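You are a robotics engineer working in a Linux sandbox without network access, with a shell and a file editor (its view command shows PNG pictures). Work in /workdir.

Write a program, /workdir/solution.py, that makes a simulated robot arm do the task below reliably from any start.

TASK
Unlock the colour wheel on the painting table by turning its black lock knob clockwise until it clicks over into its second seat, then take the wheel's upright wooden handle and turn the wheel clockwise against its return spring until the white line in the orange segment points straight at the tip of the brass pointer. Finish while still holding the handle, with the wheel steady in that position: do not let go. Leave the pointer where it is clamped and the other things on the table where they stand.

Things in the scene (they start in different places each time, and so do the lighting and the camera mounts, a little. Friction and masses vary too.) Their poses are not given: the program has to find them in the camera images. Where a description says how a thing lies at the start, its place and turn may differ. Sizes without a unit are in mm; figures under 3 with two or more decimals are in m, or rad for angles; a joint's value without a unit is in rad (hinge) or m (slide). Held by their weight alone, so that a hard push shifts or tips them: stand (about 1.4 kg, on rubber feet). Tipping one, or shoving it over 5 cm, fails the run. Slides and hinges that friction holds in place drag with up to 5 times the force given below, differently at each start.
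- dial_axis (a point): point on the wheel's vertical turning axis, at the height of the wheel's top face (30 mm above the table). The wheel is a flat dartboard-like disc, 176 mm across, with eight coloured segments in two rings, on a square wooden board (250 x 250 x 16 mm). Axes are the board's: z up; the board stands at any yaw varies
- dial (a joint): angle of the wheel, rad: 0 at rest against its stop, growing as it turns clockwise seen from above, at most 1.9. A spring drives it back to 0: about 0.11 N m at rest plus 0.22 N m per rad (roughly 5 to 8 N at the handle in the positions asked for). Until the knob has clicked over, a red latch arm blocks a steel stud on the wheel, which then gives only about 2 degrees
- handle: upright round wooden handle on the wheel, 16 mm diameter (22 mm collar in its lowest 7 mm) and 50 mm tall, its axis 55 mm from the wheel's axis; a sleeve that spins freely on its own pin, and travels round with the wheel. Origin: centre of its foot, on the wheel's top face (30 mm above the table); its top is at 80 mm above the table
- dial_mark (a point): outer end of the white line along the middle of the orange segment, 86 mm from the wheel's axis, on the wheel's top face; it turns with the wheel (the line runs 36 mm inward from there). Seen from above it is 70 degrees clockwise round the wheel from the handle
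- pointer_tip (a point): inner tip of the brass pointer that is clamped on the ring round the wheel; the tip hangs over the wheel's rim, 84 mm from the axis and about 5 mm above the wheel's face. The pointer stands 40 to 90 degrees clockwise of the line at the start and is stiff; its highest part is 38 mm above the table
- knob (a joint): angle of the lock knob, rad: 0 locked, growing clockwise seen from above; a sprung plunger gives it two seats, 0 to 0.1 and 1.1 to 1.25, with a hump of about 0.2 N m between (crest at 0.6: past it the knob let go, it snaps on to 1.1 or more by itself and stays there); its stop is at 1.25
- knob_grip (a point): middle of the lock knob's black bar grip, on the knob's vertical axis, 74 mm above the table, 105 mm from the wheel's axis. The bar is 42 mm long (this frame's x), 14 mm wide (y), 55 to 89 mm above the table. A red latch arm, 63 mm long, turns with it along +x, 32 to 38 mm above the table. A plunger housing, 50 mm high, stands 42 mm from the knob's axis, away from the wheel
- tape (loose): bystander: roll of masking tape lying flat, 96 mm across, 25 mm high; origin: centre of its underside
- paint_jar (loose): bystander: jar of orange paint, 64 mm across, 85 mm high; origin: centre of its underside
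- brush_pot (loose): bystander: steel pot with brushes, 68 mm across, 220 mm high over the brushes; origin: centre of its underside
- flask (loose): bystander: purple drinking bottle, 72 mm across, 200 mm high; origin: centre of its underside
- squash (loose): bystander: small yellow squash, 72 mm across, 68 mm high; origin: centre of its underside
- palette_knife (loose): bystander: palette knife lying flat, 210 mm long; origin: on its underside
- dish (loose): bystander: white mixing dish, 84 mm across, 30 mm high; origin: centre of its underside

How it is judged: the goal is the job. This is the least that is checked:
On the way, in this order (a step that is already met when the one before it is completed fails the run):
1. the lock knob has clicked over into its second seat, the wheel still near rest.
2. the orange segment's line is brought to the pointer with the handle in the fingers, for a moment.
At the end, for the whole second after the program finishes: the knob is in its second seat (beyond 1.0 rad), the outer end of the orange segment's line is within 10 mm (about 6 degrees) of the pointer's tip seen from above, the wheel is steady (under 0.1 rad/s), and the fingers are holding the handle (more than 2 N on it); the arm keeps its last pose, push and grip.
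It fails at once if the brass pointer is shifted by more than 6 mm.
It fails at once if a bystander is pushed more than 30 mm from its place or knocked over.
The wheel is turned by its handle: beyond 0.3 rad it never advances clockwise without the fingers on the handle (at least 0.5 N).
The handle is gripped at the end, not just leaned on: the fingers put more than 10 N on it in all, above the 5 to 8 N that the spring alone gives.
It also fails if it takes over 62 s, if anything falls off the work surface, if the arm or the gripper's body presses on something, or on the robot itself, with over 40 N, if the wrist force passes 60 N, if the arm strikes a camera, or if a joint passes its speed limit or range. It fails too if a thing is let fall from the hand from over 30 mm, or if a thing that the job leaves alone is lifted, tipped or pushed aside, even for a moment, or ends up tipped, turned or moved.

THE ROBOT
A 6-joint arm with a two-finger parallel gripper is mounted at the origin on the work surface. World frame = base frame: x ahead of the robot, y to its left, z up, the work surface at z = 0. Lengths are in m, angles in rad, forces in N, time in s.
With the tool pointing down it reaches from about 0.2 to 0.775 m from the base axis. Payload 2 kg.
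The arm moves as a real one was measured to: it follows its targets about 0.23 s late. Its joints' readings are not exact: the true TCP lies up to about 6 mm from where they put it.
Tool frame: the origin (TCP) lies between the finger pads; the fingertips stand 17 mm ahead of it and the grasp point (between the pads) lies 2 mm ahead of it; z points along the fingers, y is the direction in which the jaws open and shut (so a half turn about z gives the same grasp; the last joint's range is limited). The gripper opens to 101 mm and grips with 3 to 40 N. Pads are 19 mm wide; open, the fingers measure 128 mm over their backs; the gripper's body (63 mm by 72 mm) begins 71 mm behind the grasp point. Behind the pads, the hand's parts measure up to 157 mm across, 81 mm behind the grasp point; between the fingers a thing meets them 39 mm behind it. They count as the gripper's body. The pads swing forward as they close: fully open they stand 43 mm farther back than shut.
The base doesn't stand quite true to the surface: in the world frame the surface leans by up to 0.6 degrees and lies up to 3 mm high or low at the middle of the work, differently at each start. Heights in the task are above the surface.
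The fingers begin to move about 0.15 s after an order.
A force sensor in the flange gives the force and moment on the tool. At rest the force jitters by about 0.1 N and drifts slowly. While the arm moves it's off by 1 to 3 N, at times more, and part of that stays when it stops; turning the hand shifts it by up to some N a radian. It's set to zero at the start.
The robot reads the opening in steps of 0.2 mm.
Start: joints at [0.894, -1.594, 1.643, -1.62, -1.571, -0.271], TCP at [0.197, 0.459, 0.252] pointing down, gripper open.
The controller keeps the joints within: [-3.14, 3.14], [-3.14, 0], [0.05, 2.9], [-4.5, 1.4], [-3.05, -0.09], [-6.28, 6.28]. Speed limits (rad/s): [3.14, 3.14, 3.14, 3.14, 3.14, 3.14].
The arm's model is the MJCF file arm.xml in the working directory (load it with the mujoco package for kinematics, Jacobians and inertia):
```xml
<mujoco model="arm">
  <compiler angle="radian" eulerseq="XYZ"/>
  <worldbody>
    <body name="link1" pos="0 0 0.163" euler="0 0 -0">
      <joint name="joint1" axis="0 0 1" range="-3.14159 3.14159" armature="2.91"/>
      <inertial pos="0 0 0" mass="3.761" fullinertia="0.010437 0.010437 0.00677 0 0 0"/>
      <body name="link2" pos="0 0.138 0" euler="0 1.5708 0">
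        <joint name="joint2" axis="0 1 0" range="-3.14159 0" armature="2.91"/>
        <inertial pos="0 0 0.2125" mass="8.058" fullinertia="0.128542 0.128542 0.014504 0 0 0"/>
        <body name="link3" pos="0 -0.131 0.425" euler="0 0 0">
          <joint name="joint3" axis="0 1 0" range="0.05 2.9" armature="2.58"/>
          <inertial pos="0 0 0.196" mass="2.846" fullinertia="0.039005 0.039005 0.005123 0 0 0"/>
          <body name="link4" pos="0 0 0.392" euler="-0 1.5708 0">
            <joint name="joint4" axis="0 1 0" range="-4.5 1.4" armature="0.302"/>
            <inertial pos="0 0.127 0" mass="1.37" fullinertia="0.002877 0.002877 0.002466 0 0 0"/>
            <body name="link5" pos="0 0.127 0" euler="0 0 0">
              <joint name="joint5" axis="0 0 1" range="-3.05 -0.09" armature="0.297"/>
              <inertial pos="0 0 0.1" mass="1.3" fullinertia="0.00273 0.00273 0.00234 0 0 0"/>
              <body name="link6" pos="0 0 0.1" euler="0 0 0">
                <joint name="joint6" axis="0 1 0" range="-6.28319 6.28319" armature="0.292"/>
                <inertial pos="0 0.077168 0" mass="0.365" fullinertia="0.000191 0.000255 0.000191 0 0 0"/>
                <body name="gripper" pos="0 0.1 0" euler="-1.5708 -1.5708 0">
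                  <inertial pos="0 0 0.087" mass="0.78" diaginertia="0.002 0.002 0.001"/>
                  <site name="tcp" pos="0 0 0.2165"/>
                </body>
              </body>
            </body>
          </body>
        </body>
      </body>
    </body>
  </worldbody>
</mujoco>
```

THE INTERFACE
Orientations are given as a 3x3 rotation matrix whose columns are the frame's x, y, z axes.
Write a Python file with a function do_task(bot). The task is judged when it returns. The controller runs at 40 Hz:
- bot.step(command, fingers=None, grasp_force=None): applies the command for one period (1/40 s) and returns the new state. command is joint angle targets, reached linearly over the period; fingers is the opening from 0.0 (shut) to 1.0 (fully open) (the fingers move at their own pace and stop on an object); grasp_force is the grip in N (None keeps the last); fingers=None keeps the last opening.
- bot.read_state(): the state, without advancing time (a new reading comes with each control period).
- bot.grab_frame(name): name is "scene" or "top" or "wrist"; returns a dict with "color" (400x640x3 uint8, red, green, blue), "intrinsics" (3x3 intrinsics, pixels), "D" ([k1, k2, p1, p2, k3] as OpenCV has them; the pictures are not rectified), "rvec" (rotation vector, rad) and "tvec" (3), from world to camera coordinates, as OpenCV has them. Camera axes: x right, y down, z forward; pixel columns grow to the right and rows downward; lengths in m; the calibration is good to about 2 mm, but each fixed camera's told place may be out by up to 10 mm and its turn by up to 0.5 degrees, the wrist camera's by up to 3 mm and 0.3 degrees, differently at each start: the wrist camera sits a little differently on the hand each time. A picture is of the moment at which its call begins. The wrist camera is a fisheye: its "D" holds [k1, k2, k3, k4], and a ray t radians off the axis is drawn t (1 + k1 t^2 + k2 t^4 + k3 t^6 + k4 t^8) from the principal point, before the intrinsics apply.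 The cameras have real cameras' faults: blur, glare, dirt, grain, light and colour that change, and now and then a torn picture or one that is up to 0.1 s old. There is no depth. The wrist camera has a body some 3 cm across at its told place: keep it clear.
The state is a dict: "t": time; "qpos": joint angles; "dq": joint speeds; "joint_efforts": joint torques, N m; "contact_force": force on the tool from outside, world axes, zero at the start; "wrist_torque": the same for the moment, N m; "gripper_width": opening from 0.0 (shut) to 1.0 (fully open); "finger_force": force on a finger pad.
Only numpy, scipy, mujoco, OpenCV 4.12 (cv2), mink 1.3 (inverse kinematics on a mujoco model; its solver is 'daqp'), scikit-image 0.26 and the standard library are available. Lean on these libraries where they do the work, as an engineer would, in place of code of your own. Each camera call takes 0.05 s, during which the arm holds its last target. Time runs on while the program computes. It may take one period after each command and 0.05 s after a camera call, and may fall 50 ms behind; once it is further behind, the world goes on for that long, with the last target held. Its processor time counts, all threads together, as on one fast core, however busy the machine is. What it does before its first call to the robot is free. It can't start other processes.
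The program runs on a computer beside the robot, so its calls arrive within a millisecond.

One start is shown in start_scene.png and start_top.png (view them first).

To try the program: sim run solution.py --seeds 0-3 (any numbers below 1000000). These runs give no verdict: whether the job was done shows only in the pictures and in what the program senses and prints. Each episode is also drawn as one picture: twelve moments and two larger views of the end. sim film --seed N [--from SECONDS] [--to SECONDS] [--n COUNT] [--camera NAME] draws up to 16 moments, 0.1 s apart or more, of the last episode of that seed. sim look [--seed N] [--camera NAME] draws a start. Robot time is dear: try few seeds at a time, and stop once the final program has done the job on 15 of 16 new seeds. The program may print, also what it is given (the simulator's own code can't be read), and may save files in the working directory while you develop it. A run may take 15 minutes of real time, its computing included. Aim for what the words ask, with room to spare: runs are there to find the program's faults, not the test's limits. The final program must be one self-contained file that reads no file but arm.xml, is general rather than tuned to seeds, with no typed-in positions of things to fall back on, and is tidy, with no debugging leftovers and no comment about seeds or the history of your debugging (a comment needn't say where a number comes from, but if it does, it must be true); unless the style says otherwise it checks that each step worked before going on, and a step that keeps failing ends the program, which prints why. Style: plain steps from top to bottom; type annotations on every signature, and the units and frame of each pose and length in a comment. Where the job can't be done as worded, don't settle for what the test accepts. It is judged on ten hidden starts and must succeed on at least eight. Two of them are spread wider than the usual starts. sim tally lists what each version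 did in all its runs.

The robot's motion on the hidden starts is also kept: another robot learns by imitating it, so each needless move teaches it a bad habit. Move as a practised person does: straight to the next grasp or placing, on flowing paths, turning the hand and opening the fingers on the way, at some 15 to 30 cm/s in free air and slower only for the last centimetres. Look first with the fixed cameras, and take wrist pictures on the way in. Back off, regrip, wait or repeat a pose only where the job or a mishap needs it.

View /workdir/start_scene.png

View /workdir/start_top.png

```bash
cd /workdir; ls -la; cat arm.xml; sim --help; sim run --help; sim look --help; sim film --help; nproc; python -V
```

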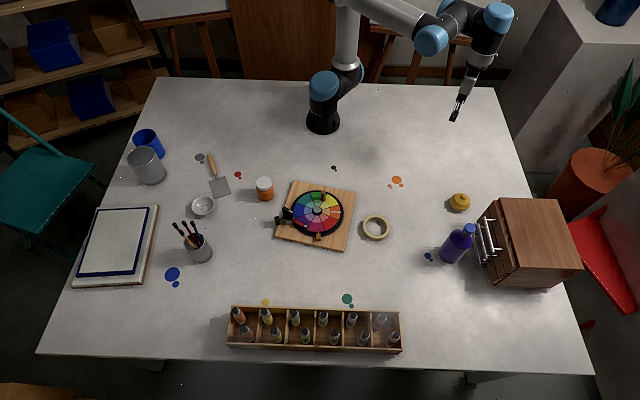

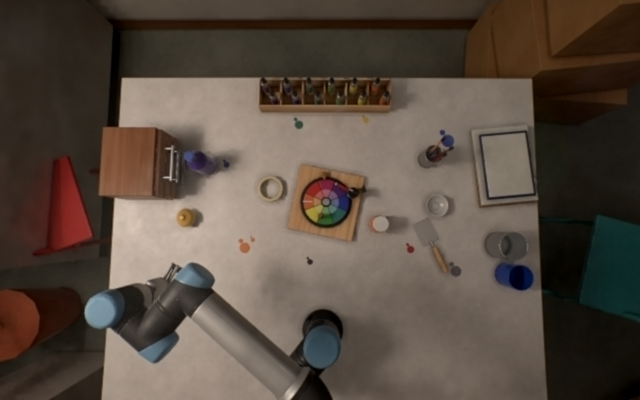

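```text
total 652
drwxr-xr-x  3 agent agent   4096 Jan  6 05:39 .
drwxr-xr-x 23 root  root    4096 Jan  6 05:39 ..
-rw-r--r--  1 agent agent   1909 Jan  1  1970 arm.xml
drwxr-xr-x  2 agent agent   4096 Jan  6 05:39 pics
-rw-r--r--  1 agent agent 374228 Jan  1  1970 start_scene.png
-rw-r--r--  1 agent agent 273973 Jan  1  1970 start_top.png
<mujoco model="arm">
  <compiler angle="radian" eulerseq="XYZ"/>
  <worldbody>
    <body name="link1" pos="0 0 0.163" euler="0 0 -0">
      <joint name="joint1" axis="0 0 1" range="-3.14159 3.14159" armature="2.91"/>
      <inertial pos="0 0 0" mass="3.761" fullinertia="0.010437 0.010437 0.00677 0 0 0"/>
      <body name="link2" pos="0 0.138 0" euler="0 1.5708 0">
        <joint name="joint2" axis="0 1 0" range="-3.14159 0" armature="2.91"/>
        <inertial pos="0 0 0.2125" mass="8.058" fullinertia="0.128542 0.128542 0.014504 0 0 0"/>
        <body name="link3" pos="0 -0.131 0.425" euler="0 0 0">
          <joint name="joint3" axis="0 1 0" range="0.05 2.9" armature="2.58"/>
          <inertial pos="0 0 0.196" mass="2.846" fullinertia="0.039005 0.039005 0.005123 0 0 0"/>
          <body name="link4" pos="0 0 0.392" euler="-0 1.5708 0">
            <joint name="joint4" axis="0 1 0" range="-4.5 1.4" armature="0.302"/>
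            <inertial pos="0 0.127 0" mass="1.37" fullinertia="0.002877 0.002877 0.002466 0 0 0"/>
            <body name="link5" pos="0 0.127 0" euler="0 0 0">
              <joint name="joint5" axis="0 0 1" range="-3.05 -0.09" armature="0.297"/>
              <inertial pos="0 0 0.1" mass="1.3" fullinertia="0.00273 0.00273 0.00234 0 0 0"/>
              <body name="link6" pos="0 0 0.1" euler="0 0 0">
                <joint name="joint6" axis="0 1 0" range="-6.28319 6.28319" armature="0.292"/>
                <inertial pos="0 0.077168 0" mass="0.365" fullinertia="0.000191 0.000255 0.000191 0 0 0"/>
                <body name="gripper" pos="0 0.1 0" euler="-1.5708 -1.5708 0">
                  <inertial pos="0 0 0.087" mass="0.78" diaginertia="0.002 0.002 0.001"/>
                  <site name="tcp" pos="0 0 0.2165"/>
                </body>
              </body>
            </body>
          </body>
        </body>
      </body>
    </body>
  </worldbody>
</mujoco>usage: sim [-h] {run,look,film,tally} ...

positional arguments:
  {run,look,film,tally}

options:
  -h, --help            show this help message and exit
usage: sim run [-h] [--seeds SEEDS] [--film] program

positional arguments:
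  program

options:
  -h, --help     show this help message and exit
  --seeds SEEDS
  --film
usage: sim look [-h] [--seed SEED] [--camera CAMERA]

options:
  -h, --help       show this help message and exit
  --seed SEED
  --camera CAMERA
usage: sim film [-h] [--seed SEED] [--from START] [--to STOP] [--n N]
                [--camera CAMERA]

options:
  -h, --help       show this help message and exit
  --seed SEED
  --from START
  --to STOP
  --n N
  --camera CAMERA
4
Python 3.13.15
```

```bash
cd /workdir; mkdir -p data; cat > grab.py <<'E'
import pickle, time, os, numpy as np
def do_task(bot):
    s=bot.read_state(); print(s)
    fr={n:[bot.grab_frame(n) for _ in range(3)] for n in ("top","scene","wrist")}
    for n in fr: print(n,{k:v for k,v in fr[n][0].items() if k!='color'})
    i=len([f for f in os.listdir('data') if f.startswith('g')])
    pickle.dump((s,fr),open(f'data/g{time.time():.3f}.pkl','wb'))
E
sim run grab.py --seeds 0-1; ls data pics; sim look --seed 2 --camera wrist
```

```text
seed 0: ran (1.75 s)
  peaks (forces smoothed over 0.04 s; joint_speed as a share of its limit): {'wrist_N': 0.02, 'joint_speed': 0.0}
  printed:
    {'t': 0.0, 'qpos': array([ 0.893688, -1.5939  ,  1.643424, -1.6203  , -1.5708  , -0.27132 ]), 'dq': array([ 0.00113164, -0.0007351 , -0.0023763 , -0.00091332, -0.00188244,
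            0.00011803]), 'joint_efforts': array([-3.82252526e-03, -2.17617640e+01, -2.24808870e+01, -2.39228577e+00,
           -2.90637832e-03,  5.40177089e-03]), 'contact_force': array([0., 0., 0.]), 'wrist_torque': array([-3.24566077e-05, -4.56674840e-04,  2.76247360e-04]), 'finger_force': 0.0, 'gripper_width': 0.9997222222222222}
    top {'intrinsics': array([[355.13333333,   0.        , 319.5       ],
           [  0.        , 355.13333333, 199.5       ],
           [  0.        ,   0.        ,   1.        ]]), 'D': array([-0.05,  0.06,  0.  ,  0.  ,  0.  ]), 'rvec': array([ 2.17316285, -2.19575433,  0.07117623]), 'tvec': array([-0.01049685,  0.47222216,  1.33347397])}
    scene {'intrinsics': array([[343.48333333,   0.        , 319.5       ],
           [  0.        , 343.48333333, 199.5       ],
           [  0.        ,   0.        ,   1.        ]]), 'D': array([-0.,  0.,  0.,  0.,  0.]), 'rvec': array([ 1.86654965,  1.92792959, -0.54867523]), 'tvec': array([ 0.01027541, -0.33911618,  1.5325133 ])}
    wrist {'intrinsics': array([[299.62 ,   0.   , 330.312],
           [  0.   , 299.74 , 198.72 ],
           [  0.   ,   0.   ,   1.   ]]), 'D': array([-2.321e-02, -4.000e-04, -7.000e-05, -5.300e-04]), 'rvec': array([-2.69090156,  0.55285502,  0.1109015 ]), 'tvec': array([0.0041162 , 0.38165111, 0.60633531])}
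seed 1: ran (1.75 s)
  peaks (forces smoothed over 0.04 s; joint_speed as a share of its limit): {'wrist_N': 0.04, 'joint_speed': 0.0}
  printed:
    {'t': 0.0, 'qpos': array([ 0.8937  , -1.5939  ,  1.6434  , -1.620312, -1.5708  , -0.271296]), 'dq': array([-0.00019483,  0.00061876, -0.00214902,  0.00028422,  0.00203175,
            0.00167078]), 'joint_efforts': array([-2.14060488e-01, -2.13672563e+01, -2.25016359e+01, -2.40706700e+00,
            7.84688599e-03,  1.26402028e-02]), 'contact_force': array([0., 0., 0.]), 'wrist_torque': array([0.00529312, 0.00352854, 0.00199451]), 'finger_force': 0.0, 'gripper_width': 0.9997222222222222}
    top {'intrinsics': array([[355.13333333,   0.        , 319.5       ],
           [  0.        , 355.13333333, 199.5       ],
           [  0.        ,   0.        ,   1.        ]]), 'D': array([-0.05,  0.06,  0.  ,  0.  ,  0.  ]), 'rvec': array([ 2.1617479 , -2.20589179,  0.07193733]), 'tvec': array([0.01423881, 0.46298544, 1.34964906])}
    scene {'intrinsics': array([[343.48333333,   0.        , 319.5       ],
           [  0.        , 343.48333333, 199.5       ],
           [  0.        ,   0.        ,   1.        ]]), 'D': array([-0.,  0.,  0.,  0.,  0.]), 'rvec': array([ 1.89452762,  1.87120601, -0.55865372]), 'tvec': array([-0.01687806, -0.34770612,  1.5041474 ])}
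    wrist {'intrinsics': array([[299.62 ,   0.   , 330.312],
           [  0.   , 299.74 , 198.72 ],
           [  0.   ,   0.   ,   1.   ]]), 'D': array([-2.321e-02, -4.000e-04, -7.000e-05, -5.300e-04]), 'rvec': array([-2.6909015 ,  0.55285484,  0.11090148]), 'tvec': array([0.00411302, 0.38165179, 0.60633118])}
2 run
data:
g1799214020.627.pkl
g1799214020.742.pkl

pics:
picture: /workdir/pics/look_1.png
```

```bash
cd /workdir; for s in 2 3 4 5 6 7 8 9; do sim look --seed $s --camera top; done; ls pics; cat > v.py <<'E'
import pickle,glob,cv2,numpy as np,mujoco
m=mujoco.MjModel.from_xml_path('arm.xml');d=mujoco.MjData(m)
ims=[]
for f in sorted(glob.glob('data/g*.pkl')):
    s,fr=pickle.load(open(f,'rb'))
    d.qpos[:]=s['qpos'];mujoco.mj_kinematics(m,d)
    p=d.site_xpos[0];R=d.site_xmat[0].reshape(3,3)
    print(p,R.round(3))
    for n in fr:
        Rc=cv2.Rodrigues(fr[n][0]['rvec'])[0];c=-Rc.T@fr[n][0]['tvec']
        print(n,c)
    print('cam in tool',R.T@(c-p),(R.T@Rc.T).round(4))
    ims.append(np.hstack([cv2.resize(fr['top'][0]['color'][140:260,265:385],None,fx=5,fy=5,interpolation=cv2.INTER_CUBIC),cv2.resize(fr['scene'][0]['color'][150:270,255:375],None,fx=5,fy=5,interpolation=cv2.INTER_CUBIC)]))
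cv2.imwrite('pics/a.png',np.vstack(ims)[...,::-1])
E
python v.py
```

View /workdir/pics/a.png

View /workdir/pics/look_1.png

```text
picture: /workdir/pics/look_2.png
picture: /workdir/pics/look_3.png
picture: /workdir/pics/look_4.png
picture: /workdir/pics/look_5.png
picture: /workdir/pics/look_6.png
picture: /workdir/pics/look_7.png
picture: /workdir/pics/look_8.png
picture: /workdir/pics/look_9.png
look_1.png
look_2.png
look_3.png
look_4.png
look_5.png
look_6.png
look_7.png
look_8.png
look_9.png
[0.19736511 0.45938191 0.25197693] [[ 0.395  0.919 -0.   ]
 [ 0.919 -0.395 -0.   ]
 [-0.    -0.    -1.   ]]
top [ 0.3790772  -0.02003407  1.36277507]
scene [1.11037137 0.00601426 1.10938796]
wrist [0.22752016 0.54198682 0.40963628]
cam in tool [ 0.08779584 -0.00490124 -0.15766177] [[ 7.000e-04 -9.209e-01 -3.897e-01]
 [ 1.000e+00  3.000e-04  1.100e-03]
 [-9.000e-04 -3.897e-01  9.209e-01]]
[0.19736703 0.45939352 0.25198993] [[ 0.395  0.919  0.   ]
 [ 0.919 -0.395  0.   ]
 [ 0.     0.    -1.   ]]
top [3.67805774e-01 3.89336946e-04 1.37870577e+00]
scene [ 1.12348622 -0.00747555  1.058946  ]
wrist [0.22752264 0.54198472 0.40963217]
cam in tool [ 0.08778888 -0.00489484 -0.15764167] [[ 7.000e-04 -9.209e-01 -3.898e-01]
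 [ 1.000e+00  3.000e-04  1.100e-03]
 [-9.000e-04 -3.898e-01  9.209e-01]]
```

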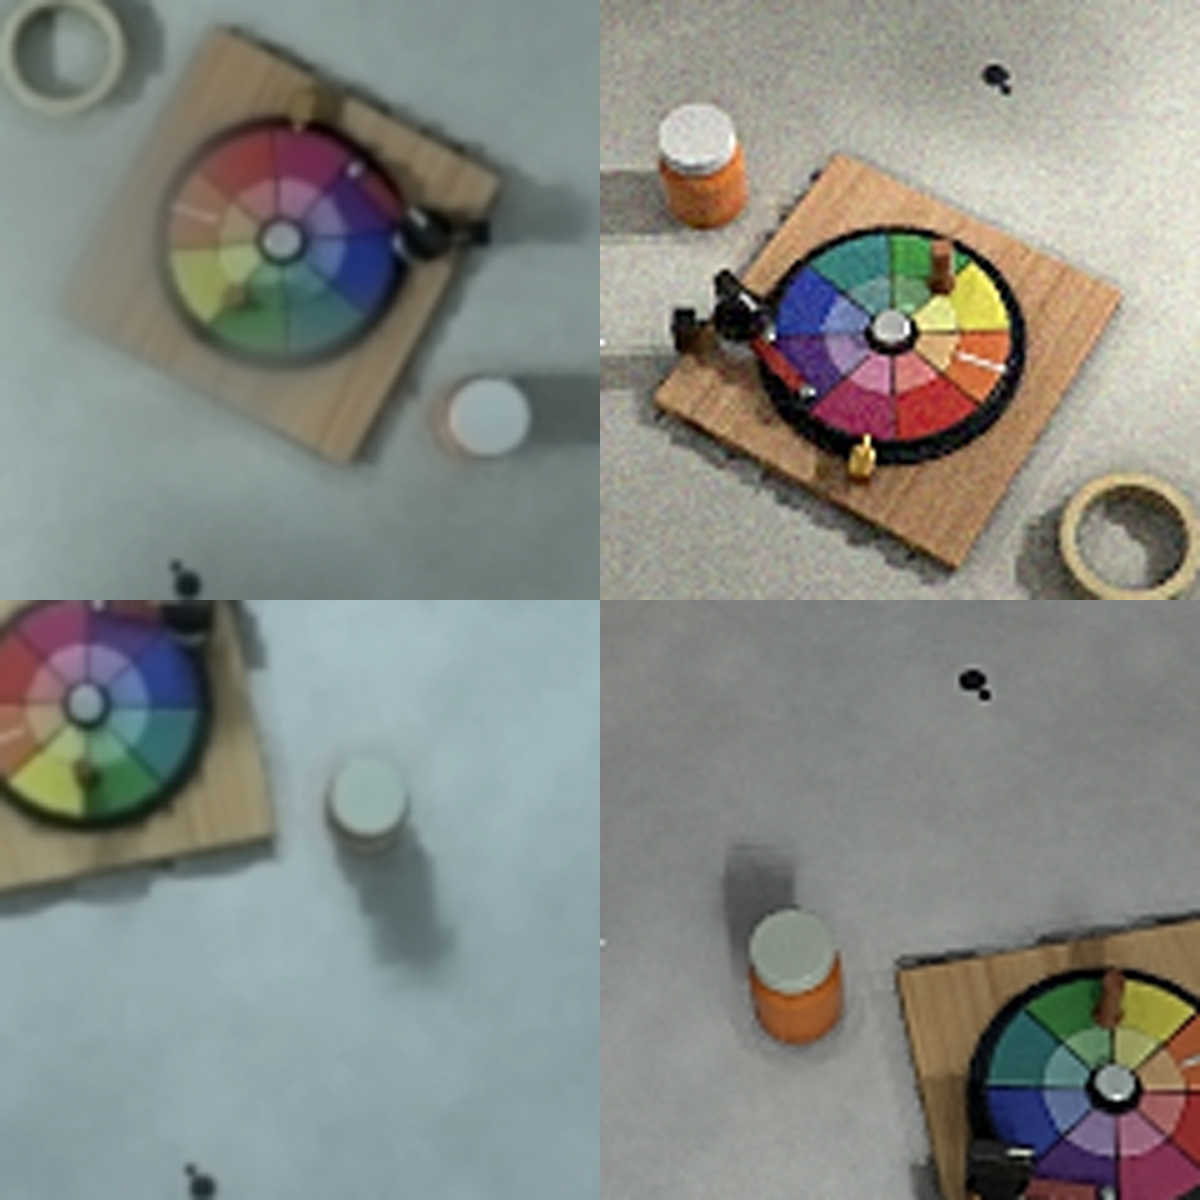

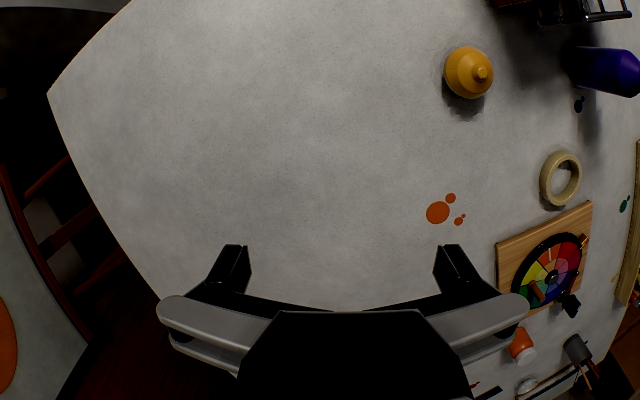

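```bash
cd /workdir; python -c "
import cv2,numpy as np
ims=[cv2.imread(f'pics/look_{i}.png') for i in range(2,10)]
print(ims[0].shape)
ims=[cv2.resize(i[70:310,160:480],None,fx=2,fy=2,interpolation=cv2.INTER_CUBIC) for i in ims]
cv2.imwrite('pics/a.png',np.vstack([np.hstack(ims[i:i+2]) for i in range(0,8,2)]))"
```

View /workdir/pics/a.png

```text
(400, 640, 3)
```

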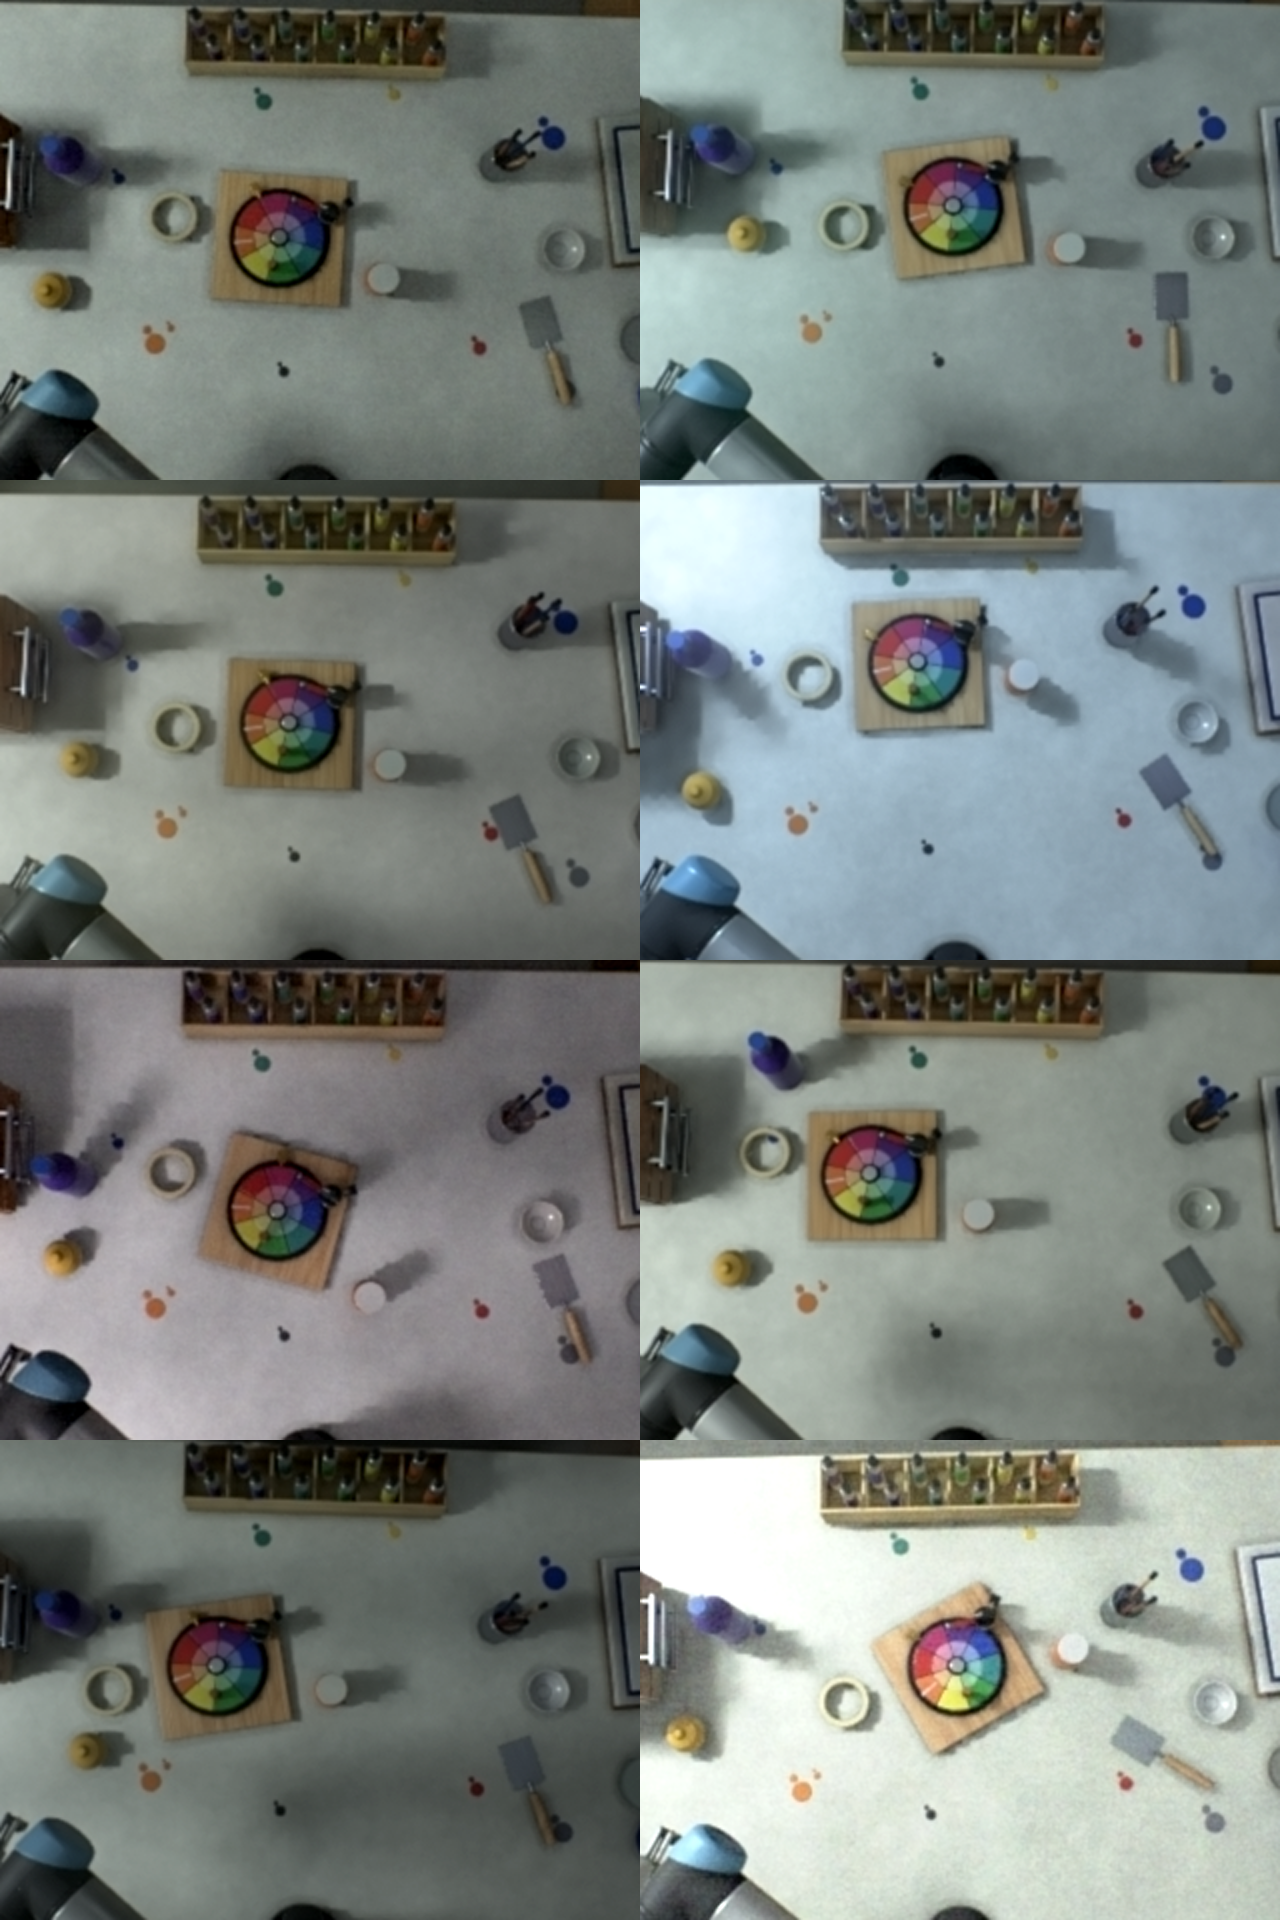

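```bash
cd /workdir; cat > lib.py <<'E'
import numpy as np, cv2, mujoco
from scipy.spatial.transform import Rotation
M=mujoco.MjModel.from_xml_path('arm.xml');D=mujoco.MjData(M)
def fk(q):
    D.qpos[:]=q;mujoco.mj_kinematics(M,D);return D.site_xpos[0].copy(),D.site_xmat[0].reshape(3,3).copy()
def down(y): return np.array([[np.cos(y),np.sin(y),0],[np.sin(y),-np.cos(y),0],[0,0,-1.]])
def ik(q,p,y):
    q=q.copy();J=np.zeros((6,6))
    for _ in range(4):
        pp,R=fk(q);mujoco.mj_comPos(M,D);mujoco.mj_jacSite(M,D,J[:3],J[3:],0)
        q+=np.linalg.solve(J,np.r_[p-pp,Rotation.from_matrix(down(y)@R.T).as_rotvec()])
    return q
def project(fr,P,fish):
    R=cv2.Rodrigues(fr['rvec'])[0];c=P@R.T+fr['tvec'];K=fr['intrinsics'];k=fr['D']
    r=np.hypot(c[...,0],c[...,1])+1e-12
    if fish:
        t=np.arctan2(r,c[...,2]);t2=t*t;s=t*(1+t2*(k[0]+t2*(k[1]+t2*(k[2]+t2*k[3]))))/r
    else:
        t2=(r/c[...,2])**2;s=(1+t2*(k[0]+t2*(k[1]+t2*k[4])))/c[...,2]
    return np.stack([K[0,0]*s*c[...,0]+K[0,2],K[1,1]*s*c[...,1]+K[1,2]],-1)
def samp(fr,P,fish):
    uv=project(fr,P,fish).astype(np.float32)
    return cv2.remap(fr['color'],uv[...,0],uv[...,1],cv2.INTER_LINEAR)
def coarse(fr):
    g=0.004
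    xs=np.arange(0.1,0.9,g);ys=np.arange(-.5,.5,g)
    X,Y=np.meshgrid(xs,ys)
    im=samp(fr,np.stack([X,Y,X*0+.03],-1),False).astype(np.float32)+10
    n=im/im.sum(-1,keepdims=True)
    c=n@np.exp(2j*np.pi/3*np.arange(3))
    k=np.arange(-22,23)*g;kx,ky=np.meshgrid(k,k);r=np.hypot(kx,ky)
    ker=((r>.02)&(r<.085))*np.exp(-1j*np.arctan2(ky,kx))
    from scipy.signal import fftconvolve
    s=fftconvolve(c,ker[::-1,::-1],'same')/np.abs(ker).sum()
    i,j=np.unravel_index(np.abs(s).argmax(),s.shape)
    return xs[j],ys[i],-np.angle(s[i,j]),abs(s[i,j])
E
cat > explore.py <<'E'
import pickle,time,numpy as np,sys
sys.path.insert(0,'/workdir')
exec(open('/workdir/lib.py').read())
def do_task(bot):
    s=bot.read_state();q=s['qpos'].copy();frames=[];log=[]
    def grab(n):
        st=bot.read_state();f=bot.grab_frame(n);frames.append((n,st,f));return f
    x,y,a,sc=coarse(grab('top'));print(x,y,np.degrees(a),sc,np.degrees(coarse(grab('scene'))[2]))
    grab('wrist');grab('wrist')
    p,R=fk(q);cur=np.r_[p,np.arctan2(R[1,0],R[0,0])]
    def mv(goal,T,every=0,f=None):
        nonlocal q,cur
        n=int(T*40)
        for i in range(1,n+1):
            u=i/n;u=u**3*(10-15*u+6*u*u);c=cur+(goal-cur)*u
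            q=ik(q,c[:3],c[3]);st=bot.step(q,fingers=f);log.append((q.copy(),st))
            if every and i%every==0: grab('wrist')
        cur=goal
    kb=a+np.radians(-125);yaw=a+np.radians(5)
    K=np.array([x+.105*np.cos(kb),y+.105*np.sin(kb)])
    mv(np.r_[K,.2,yaw],2.5,12);mv(cur,.6);grab('wrist')
    mv(np.r_[K,.13,yaw],.8,0,.45);mv(cur,.8);grab('wrist');grab('wrist')
    mv(np.r_[x,y,.13,yaw-1.1],1.2,0,.2);mv(cur,.6);grab('wrist')
    mv(np.r_[x-.055,y,.13,yaw-1.5],.8,0,0);mv(cur,.6);grab('wrist')
    pickle.dump((frames,log),open(f'data/e{time.time():.3f}.pkl','wb'))
E
python -c "
from lib import *
import pickle,glob
for f in sorted(glob.glob('data/g*')):
    s,fr=pickle.load(open(f,'rb'))
    for n in ('top','scene'):
        r=coarse(fr[n][0]);print(r,np.degrees(r[2]))
"
```

```text
(np.float64(0.5200000000000004), np.float64(-0.023999999999999577), np.float64(0.4350688182888266), np.float64(0.1434798030013849)) 24.927607085693886
(np.float64(0.4920000000000003), np.float64(-0.019999999999999574), np.float64(0.5627292364231414), np.float64(0.1916778067054703)) 32.242010255665484
(np.float64(0.6080000000000004), np.float64(0.14400000000000057), np.float64(1.2436652165329327), np.float64(0.15184052474427506)) 71.2567680345607
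(np.float64(0.6280000000000004), np.float64(0.13200000000000056), np.float64(1.227210180457389), np.float64(0.1850922189676064)) 70.31396391569652
```

```bash
cd /workdir; sed -i 's/yaw=a+np.radians(5)/yaw=a+np.radians(12)/' explore.py; sim run explore.py --seeds 0-2; cat > v.py <<'E'
import pickle,glob,cv2,numpy as np
fs=sorted(glob.glob('data/e*.pkl'))
fr,log=pickle.load(open(fs[0],'rb'))
w=[f['color'] for n,s,f in fr if n=='wrist']
print(len(w))
w=[w[i] for i in (0,5,7,9,10,11,13,14)]
cv2.imwrite('pics/a.png',np.vstack([np.hstack(w[i:i+2]) for i in range(0,8,2)])[...,::-1])
E
python v.py
```

View /workdir/pics/a.png

```text
seed 0: ran (10.27 s, 0.23 s of it while the program computed)
  peaks (forces smoothed over 0.04 s; joint_speed as a share of its limit): {'wrist_N': 1.23, 'joint_speed': 0.59}
  printed:
    0.5200000000000004 -0.023999999999999577 24.927607085693886 0.1434798030013849 31.9810314423159
seed 1: ran (10.29 s, 0.24 s of it while the program computed)
  peaks (forces smoothed over 0.04 s; joint_speed as a share of its limit): {'wrist_N': 1.16, 'joint_speed': 0.55}
  printed:
    0.6080000000000004 0.14400000000000057 71.2567680345607 0.15184052474427506 70.2883902613829
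seed 2: ran (10.28 s, 0.23 s of it while the program computed)
  peaks (forces smoothed over 0.04 s; joint_speed as a share of its limit): {'wrist_N': 1.13, 'joint_speed': 0.57}
  printed:
    0.5120000000000003 0.0640000000000005 57.22543240459444 0.2212498949125398 58.076180051835024
seed 0 drawn, picture: /workdir/pics/film_5_0.png
seed 1 drawn, picture: /workdir/pics/film_5_1.png
seed 2 drawn, picture: /workdir/pics/film_5_2.png
3 run
15
```

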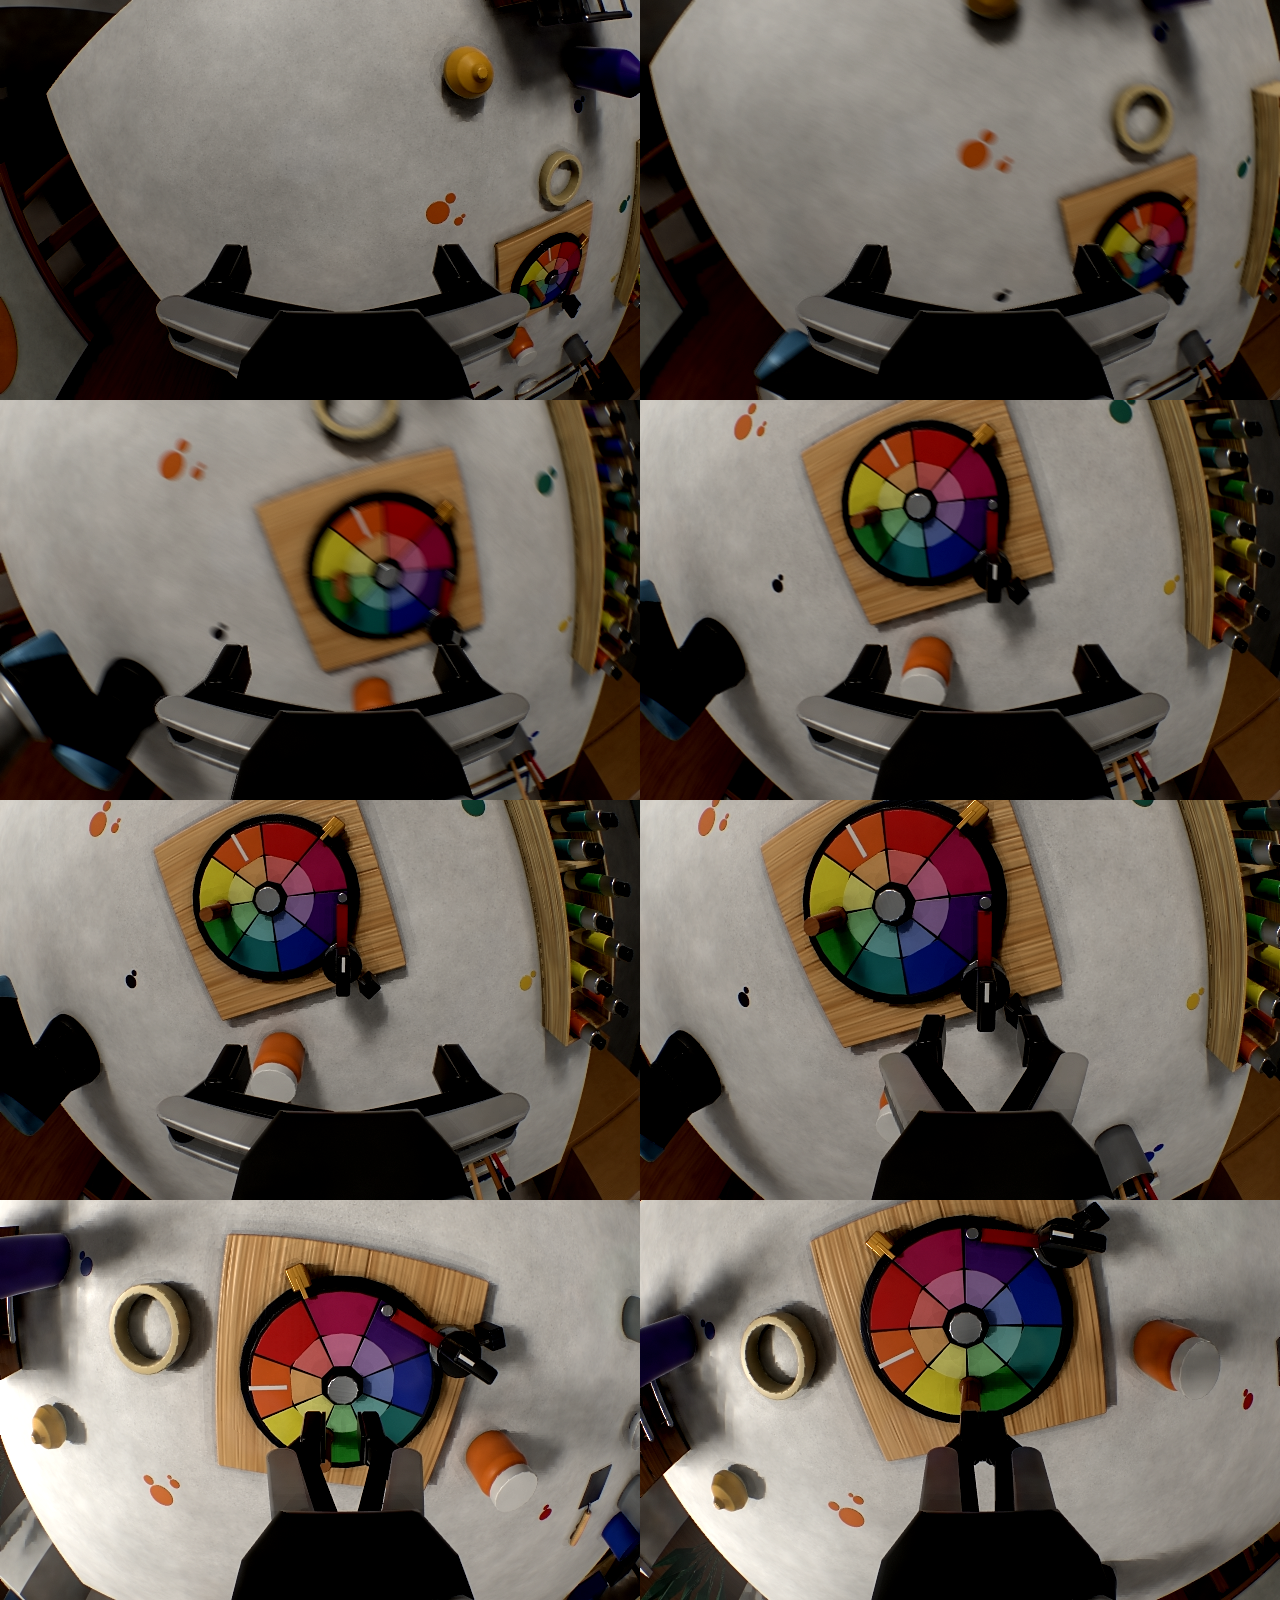

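```bash
cd /workdir; cat > v.py <<'E'
import pickle,glob
from lib import *
fs=sorted(glob.glob('data/e*.pkl'))
rows=[]
for f in fs:
    fr,log=pickle.load(open(f,'rb'))
    x,y,a,_=coarse(fr[0][2])
    w=[f for n,s,f in fr if n=='wrist']
    k=np.arange(-.16,.16,.0005);U,V=np.meshgrid(k,k)
    P=np.stack([x+np.cos(a)*U+np.sin(a)*V,y+np.sin(a)*U-np.cos(a)*V,U*0+.03],-1)
    rows.append(np.hstack([samp(w[i],P,True) for i in (10,11,14)]))
cv2.imwrite('pics/a.png',np.vstack(rows)[...,::-1])
t=np.array([s['t'] for q,s in log]);qc=np.array([q for q,s in log]);qm=np.array([s['qpos'] for q,s in log])
np.set_printoptions(precision=4,suppress=True,linewidth=150)
for i in range(0,len(t),5):
    s=log[i][1];print(round(t[i],3),fk(qc[i])[0],fk(qm[i])[0],s['contact_force'].round(2),round(s['gripper_width'],3),s['finger_force'])
import importlib.util;print(importlib.util.find_spec('matplotlib'))
E
python v.py
```

View /workdir/pics/a.png

```text
0.467 [0.1974 0.4594 0.252 ] [0.1974 0.4594 0.252 ] [-0.01  0.16  0.16] 1.0 0.0
0.592 [0.1983 0.4586 0.2519] [0.1974 0.4594 0.252 ] [-0.12 -0.02  0.01] 1.0 0.0
0.717 [0.2027 0.4549 0.2514] [0.1979 0.4589 0.2519] [-0.23  0.11 -0.3 ] 1.0 0.0
0.892 [0.2124 0.4467 0.2503] [0.2016 0.4558 0.2515] [-0.28  0.44 -0.02] 1.0 0.0
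1.017 [0.2285 0.433  0.2486] [0.2075 0.4509 0.2509] [-0.43  0.2   0.47] 1.0 0.0
1.192 [0.2514 0.4136 0.246 ] [0.2249 0.4365 0.249 ] [-0.03  0.09 -0.4 ] 1.0 0.0
1.317 [0.2808 0.3888 0.2428] [0.2402 0.4237 0.2474] [-0.58  0.66  0.99] 1.0 0.0
1.442 [0.316  0.359  0.2389] [0.263  0.4051 0.2449] [ 1.15  1.34 -0.73] 1.0 0.0
1.617 [0.3557 0.3254 0.2346] [0.301  0.3735 0.2407] [-1.14  2.31 -0.82] 1.0 0.0
1.742 [0.3984 0.2892 0.2299] [0.3319 0.348  0.2374] [-1.26  1.21 -0.71] 1.0 0.0
1.917 [0.4426 0.2519 0.225 ] [0.3834 0.3052 0.2317] [0.87 0.48 0.78] 1.0 0.0
2.042 [0.4864 0.2148 0.2202] [0.4174 0.2764 0.2282] [-0.73  1.38  0.4 ] 1.0 0.0
2.217 [0.5281 0.1795 0.2156] [0.4727 0.2303 0.2224] [ 2.62  0.35 -0.98] 1.0 0.0
2.342 [0.5662 0.1473 0.2114] [0.5064 0.201  0.2186] [0.39 1.84 0.37] 1.0 0.0
2.467 [0.5991 0.1194 0.2078] [0.5403 0.1721 0.2151] [ 0.81  0.38 -0.04] 1.0 0.0
2.642 [0.626  0.0966 0.2048] [0.5837 0.1345 0.2101] [1.67 1.02 0.47] 1.0 0.0
2.767 [0.6462 0.0795 0.2026] [0.6079 0.1135 0.2074] [0.27 1.16 0.64] 1.0 0.0
2.942 [0.6597 0.0681 0.2011] [0.6371 0.0882 0.204 ] [0.98 0.33 0.39] 1.0 0.0
3.067 [0.6671 0.0619 0.2003] [0.6504 0.0765 0.2023] [ 0.6   0.96 -0.07] 1.0 0.0
3.192 [0.6698 0.0596 0.2   ] [0.6601 0.068  0.2012] [ 1.52  0.79 -0.62] 1.0 0.0
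3.367 [0.6701 0.0593 0.2   ] [0.6672 0.0618 0.2003] [ 0.7   1.25 -0.1 ] 1.0 0.0
3.492 [0.6701 0.0593 0.2   ] [0.669  0.0602 0.2001] [ 1.16  1.18 -0.23] 1.0 0.0
3.617 [0.6701 0.0593 0.2   ] [0.6697 0.0596 0.2   ] [ 1.36  1.56 -0.33] 1.0 0.0
3.742 [0.6701 0.0593 0.2   ] [0.67   0.0594 0.2   ] [ 1.21  1.6  -0.2 ] 1.0 0.0
3.867 [0.6701 0.0593 0.2   ] [0.6701 0.0594 0.2   ] [ 1.07  1.7  -0.46] 1.0 0.0
4.042 [0.6701 0.0593 0.1998] [0.6701 0.0593 0.2   ] [ 0.96  1.72 -0.26] 1.0 0.0
4.167 [0.6701 0.0593 0.1949] [0.6701 0.0593 0.1999] [ 0.88  1.62 -0.15] 0.988 0.0
4.292 [0.6701 0.0593 0.1807] [0.6702 0.0593 0.1972] [1.05 1.53 0.59] 0.894 0.0
4.417 [0.6701 0.0593 0.1609] [0.6703 0.0593 0.1886] [1.3  0.75 0.9 ] 0.747 0.0
4.542 [0.6701 0.0593 0.1426] [0.6704 0.0593 0.1736] [1.59 1.21 0.82] 0.555 0.0
4.667 [0.6701 0.0593 0.1321] [0.6704 0.0593 0.1564] [ 1.57  0.78 -0.55] 0.45 0.0
4.792 [0.6701 0.0593 0.13  ] [0.6702 0.0593 0.1424] [ 0.93  1.05 -0.02] 0.45 0.0
4.917 [0.6701 0.0593 0.13  ] [0.6701 0.0593 0.1347] [ 0.95  1.16 -0.45] 0.45 0.0
5.042 [0.6701 0.0593 0.13  ] [0.6701 0.0593 0.1316] [0.97 1.26 0.31] 0.45 0.0
5.167 [0.6701 0.0593 0.13  ] [0.6701 0.0593 0.1306] [1.09 1.33 0.32] 0.45 0.0
5.292 [0.6701 0.0593 0.13  ] [0.6701 0.0593 0.1302] [0.98 1.36 0.42] 0.45 0.0
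5.417 [0.6701 0.0593 0.13  ] [0.6701 0.0593 0.1301] [1.29 1.38 0.39] 0.45 0.0
5.542 [0.6701 0.0593 0.13  ] [0.6701 0.0593 0.13  ] [1.34 1.47 0.62] 0.45 0.0
5.767 [0.67   0.0595 0.13  ] [0.6701 0.0593 0.13  ] [0.91 1.42 0.46] 0.45 0.0
5.892 [0.6679 0.0623 0.13  ] [0.67   0.0595 0.13  ] [1.01 1.3  0.06] 0.4 0.0
6.017 [0.6622 0.0701 0.13  ] [0.6688 0.061  0.13  ] [ 1.26  1.16 -0.2 ] 0.243 0.0
6.142 [0.653  0.0826 0.13  ] [0.6653 0.0658 0.1299] [1.33 0.83 0.12] 0.199 0.0
6.267 [0.6415 0.0984 0.13  ] [0.6587 0.075  0.13  ] [0.58 0.03 0.62] 0.199 0.0
6.392 [0.6295 0.1147 0.13  ] [0.6494 0.0879 0.13  ] [-0.47  0.44  0.02] 0.199 0.0
6.517 [0.6192 0.1288 0.13  ] [0.6385 0.1029 0.13  ] [-1.22 -1.13 -0.03] 0.199 0.0
6.642 [0.612  0.1385 0.13  ] [0.6278 0.1176 0.1301] [-2.43 -1.13  0.06] 0.199 0.0
6.767 [0.6086 0.1432 0.13  ] [0.6188 0.1297 0.1301] [-3.02 -1.03  0.43] 0.199 0.0
6.892 [0.608 0.144 0.13 ] [0.6129 0.1377 0.1301] [-3.39 -1.26 -0.28] 0.199 0.0
7.017 [0.608 0.144 0.13 ] [0.6099 0.1416 0.1301] [-3.47 -1.04  0.02] 0.199 0.0
7.142 [0.608 0.144 0.13 ] [0.6086 0.1432 0.13  ] [-3.79 -0.79  0.16] 0.199 0.0
7.267 [0.608 0.144 0.13 ] [0.6082 0.1437 0.13  ] [-3.72 -1.22 -0.01] 0.199 0.0
7.392 [0.608 0.144 0.13 ] [0.6081 0.1439 0.13  ] [-3.88 -1.24  0.11] 0.199 0.0
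7.567 [0.608 0.144 0.13 ] [0.608 0.144 0.13 ] [-4.1  -1.02  0.1 ] 0.199 0.0
7.692 [0.6053 0.144  0.13  ] [0.6079 0.144  0.13  ] [-3.84 -1.17 -0.02] 0.199 0.0
7.817 [0.5956 0.144  0.13  ] [0.6064 0.144  0.1299] [-3.81 -0.85  0.75] 0.056 0.0
7.942 [0.5805 0.144  0.13  ] [0.6007 0.144  0.1299] [-2.89 -1.05  0.9 ] 0.0 0.0
8.067 [0.5654 0.144  0.13  ] [0.5899 0.144  0.13  ] [-4.94  0.69 -0.04] -0.0 0.0
8.192 [0.5557 0.144  0.13  ] [0.5765 0.144  0.1301] [-4.86  0.51 -0.64] -0.0 0.0
8.317 [0.553 0.144 0.13 ] [0.5647 0.144  0.1302] [-5.88 -0.5   0.02] -0.0 0.0
8.442 [0.553 0.144 0.13 ] [0.5577 0.144  0.1302] [-5.78 -0.02 -0.31] -0.0 0.0
8.567 [0.553 0.144 0.13 ] [0.5548 0.144  0.1301] [-5.68 -0.08 -0.1 ] -0.0 0.0
8.692 [0.553 0.144 0.13 ] [0.5536 0.144  0.13  ] [-5.63 -0.18 -0.08] -0.0 0.0
8.817 [0.553 0.144 0.13 ] [0.5532 0.144  0.13  ] [-5.6  -0.19  0.24] -0.0 0.0
8.942 [0.553 0.144 0.13 ] [0.5531 0.144  0.13  ] [-5.7  -0.11  0.23] -0.0 0.0
None
```

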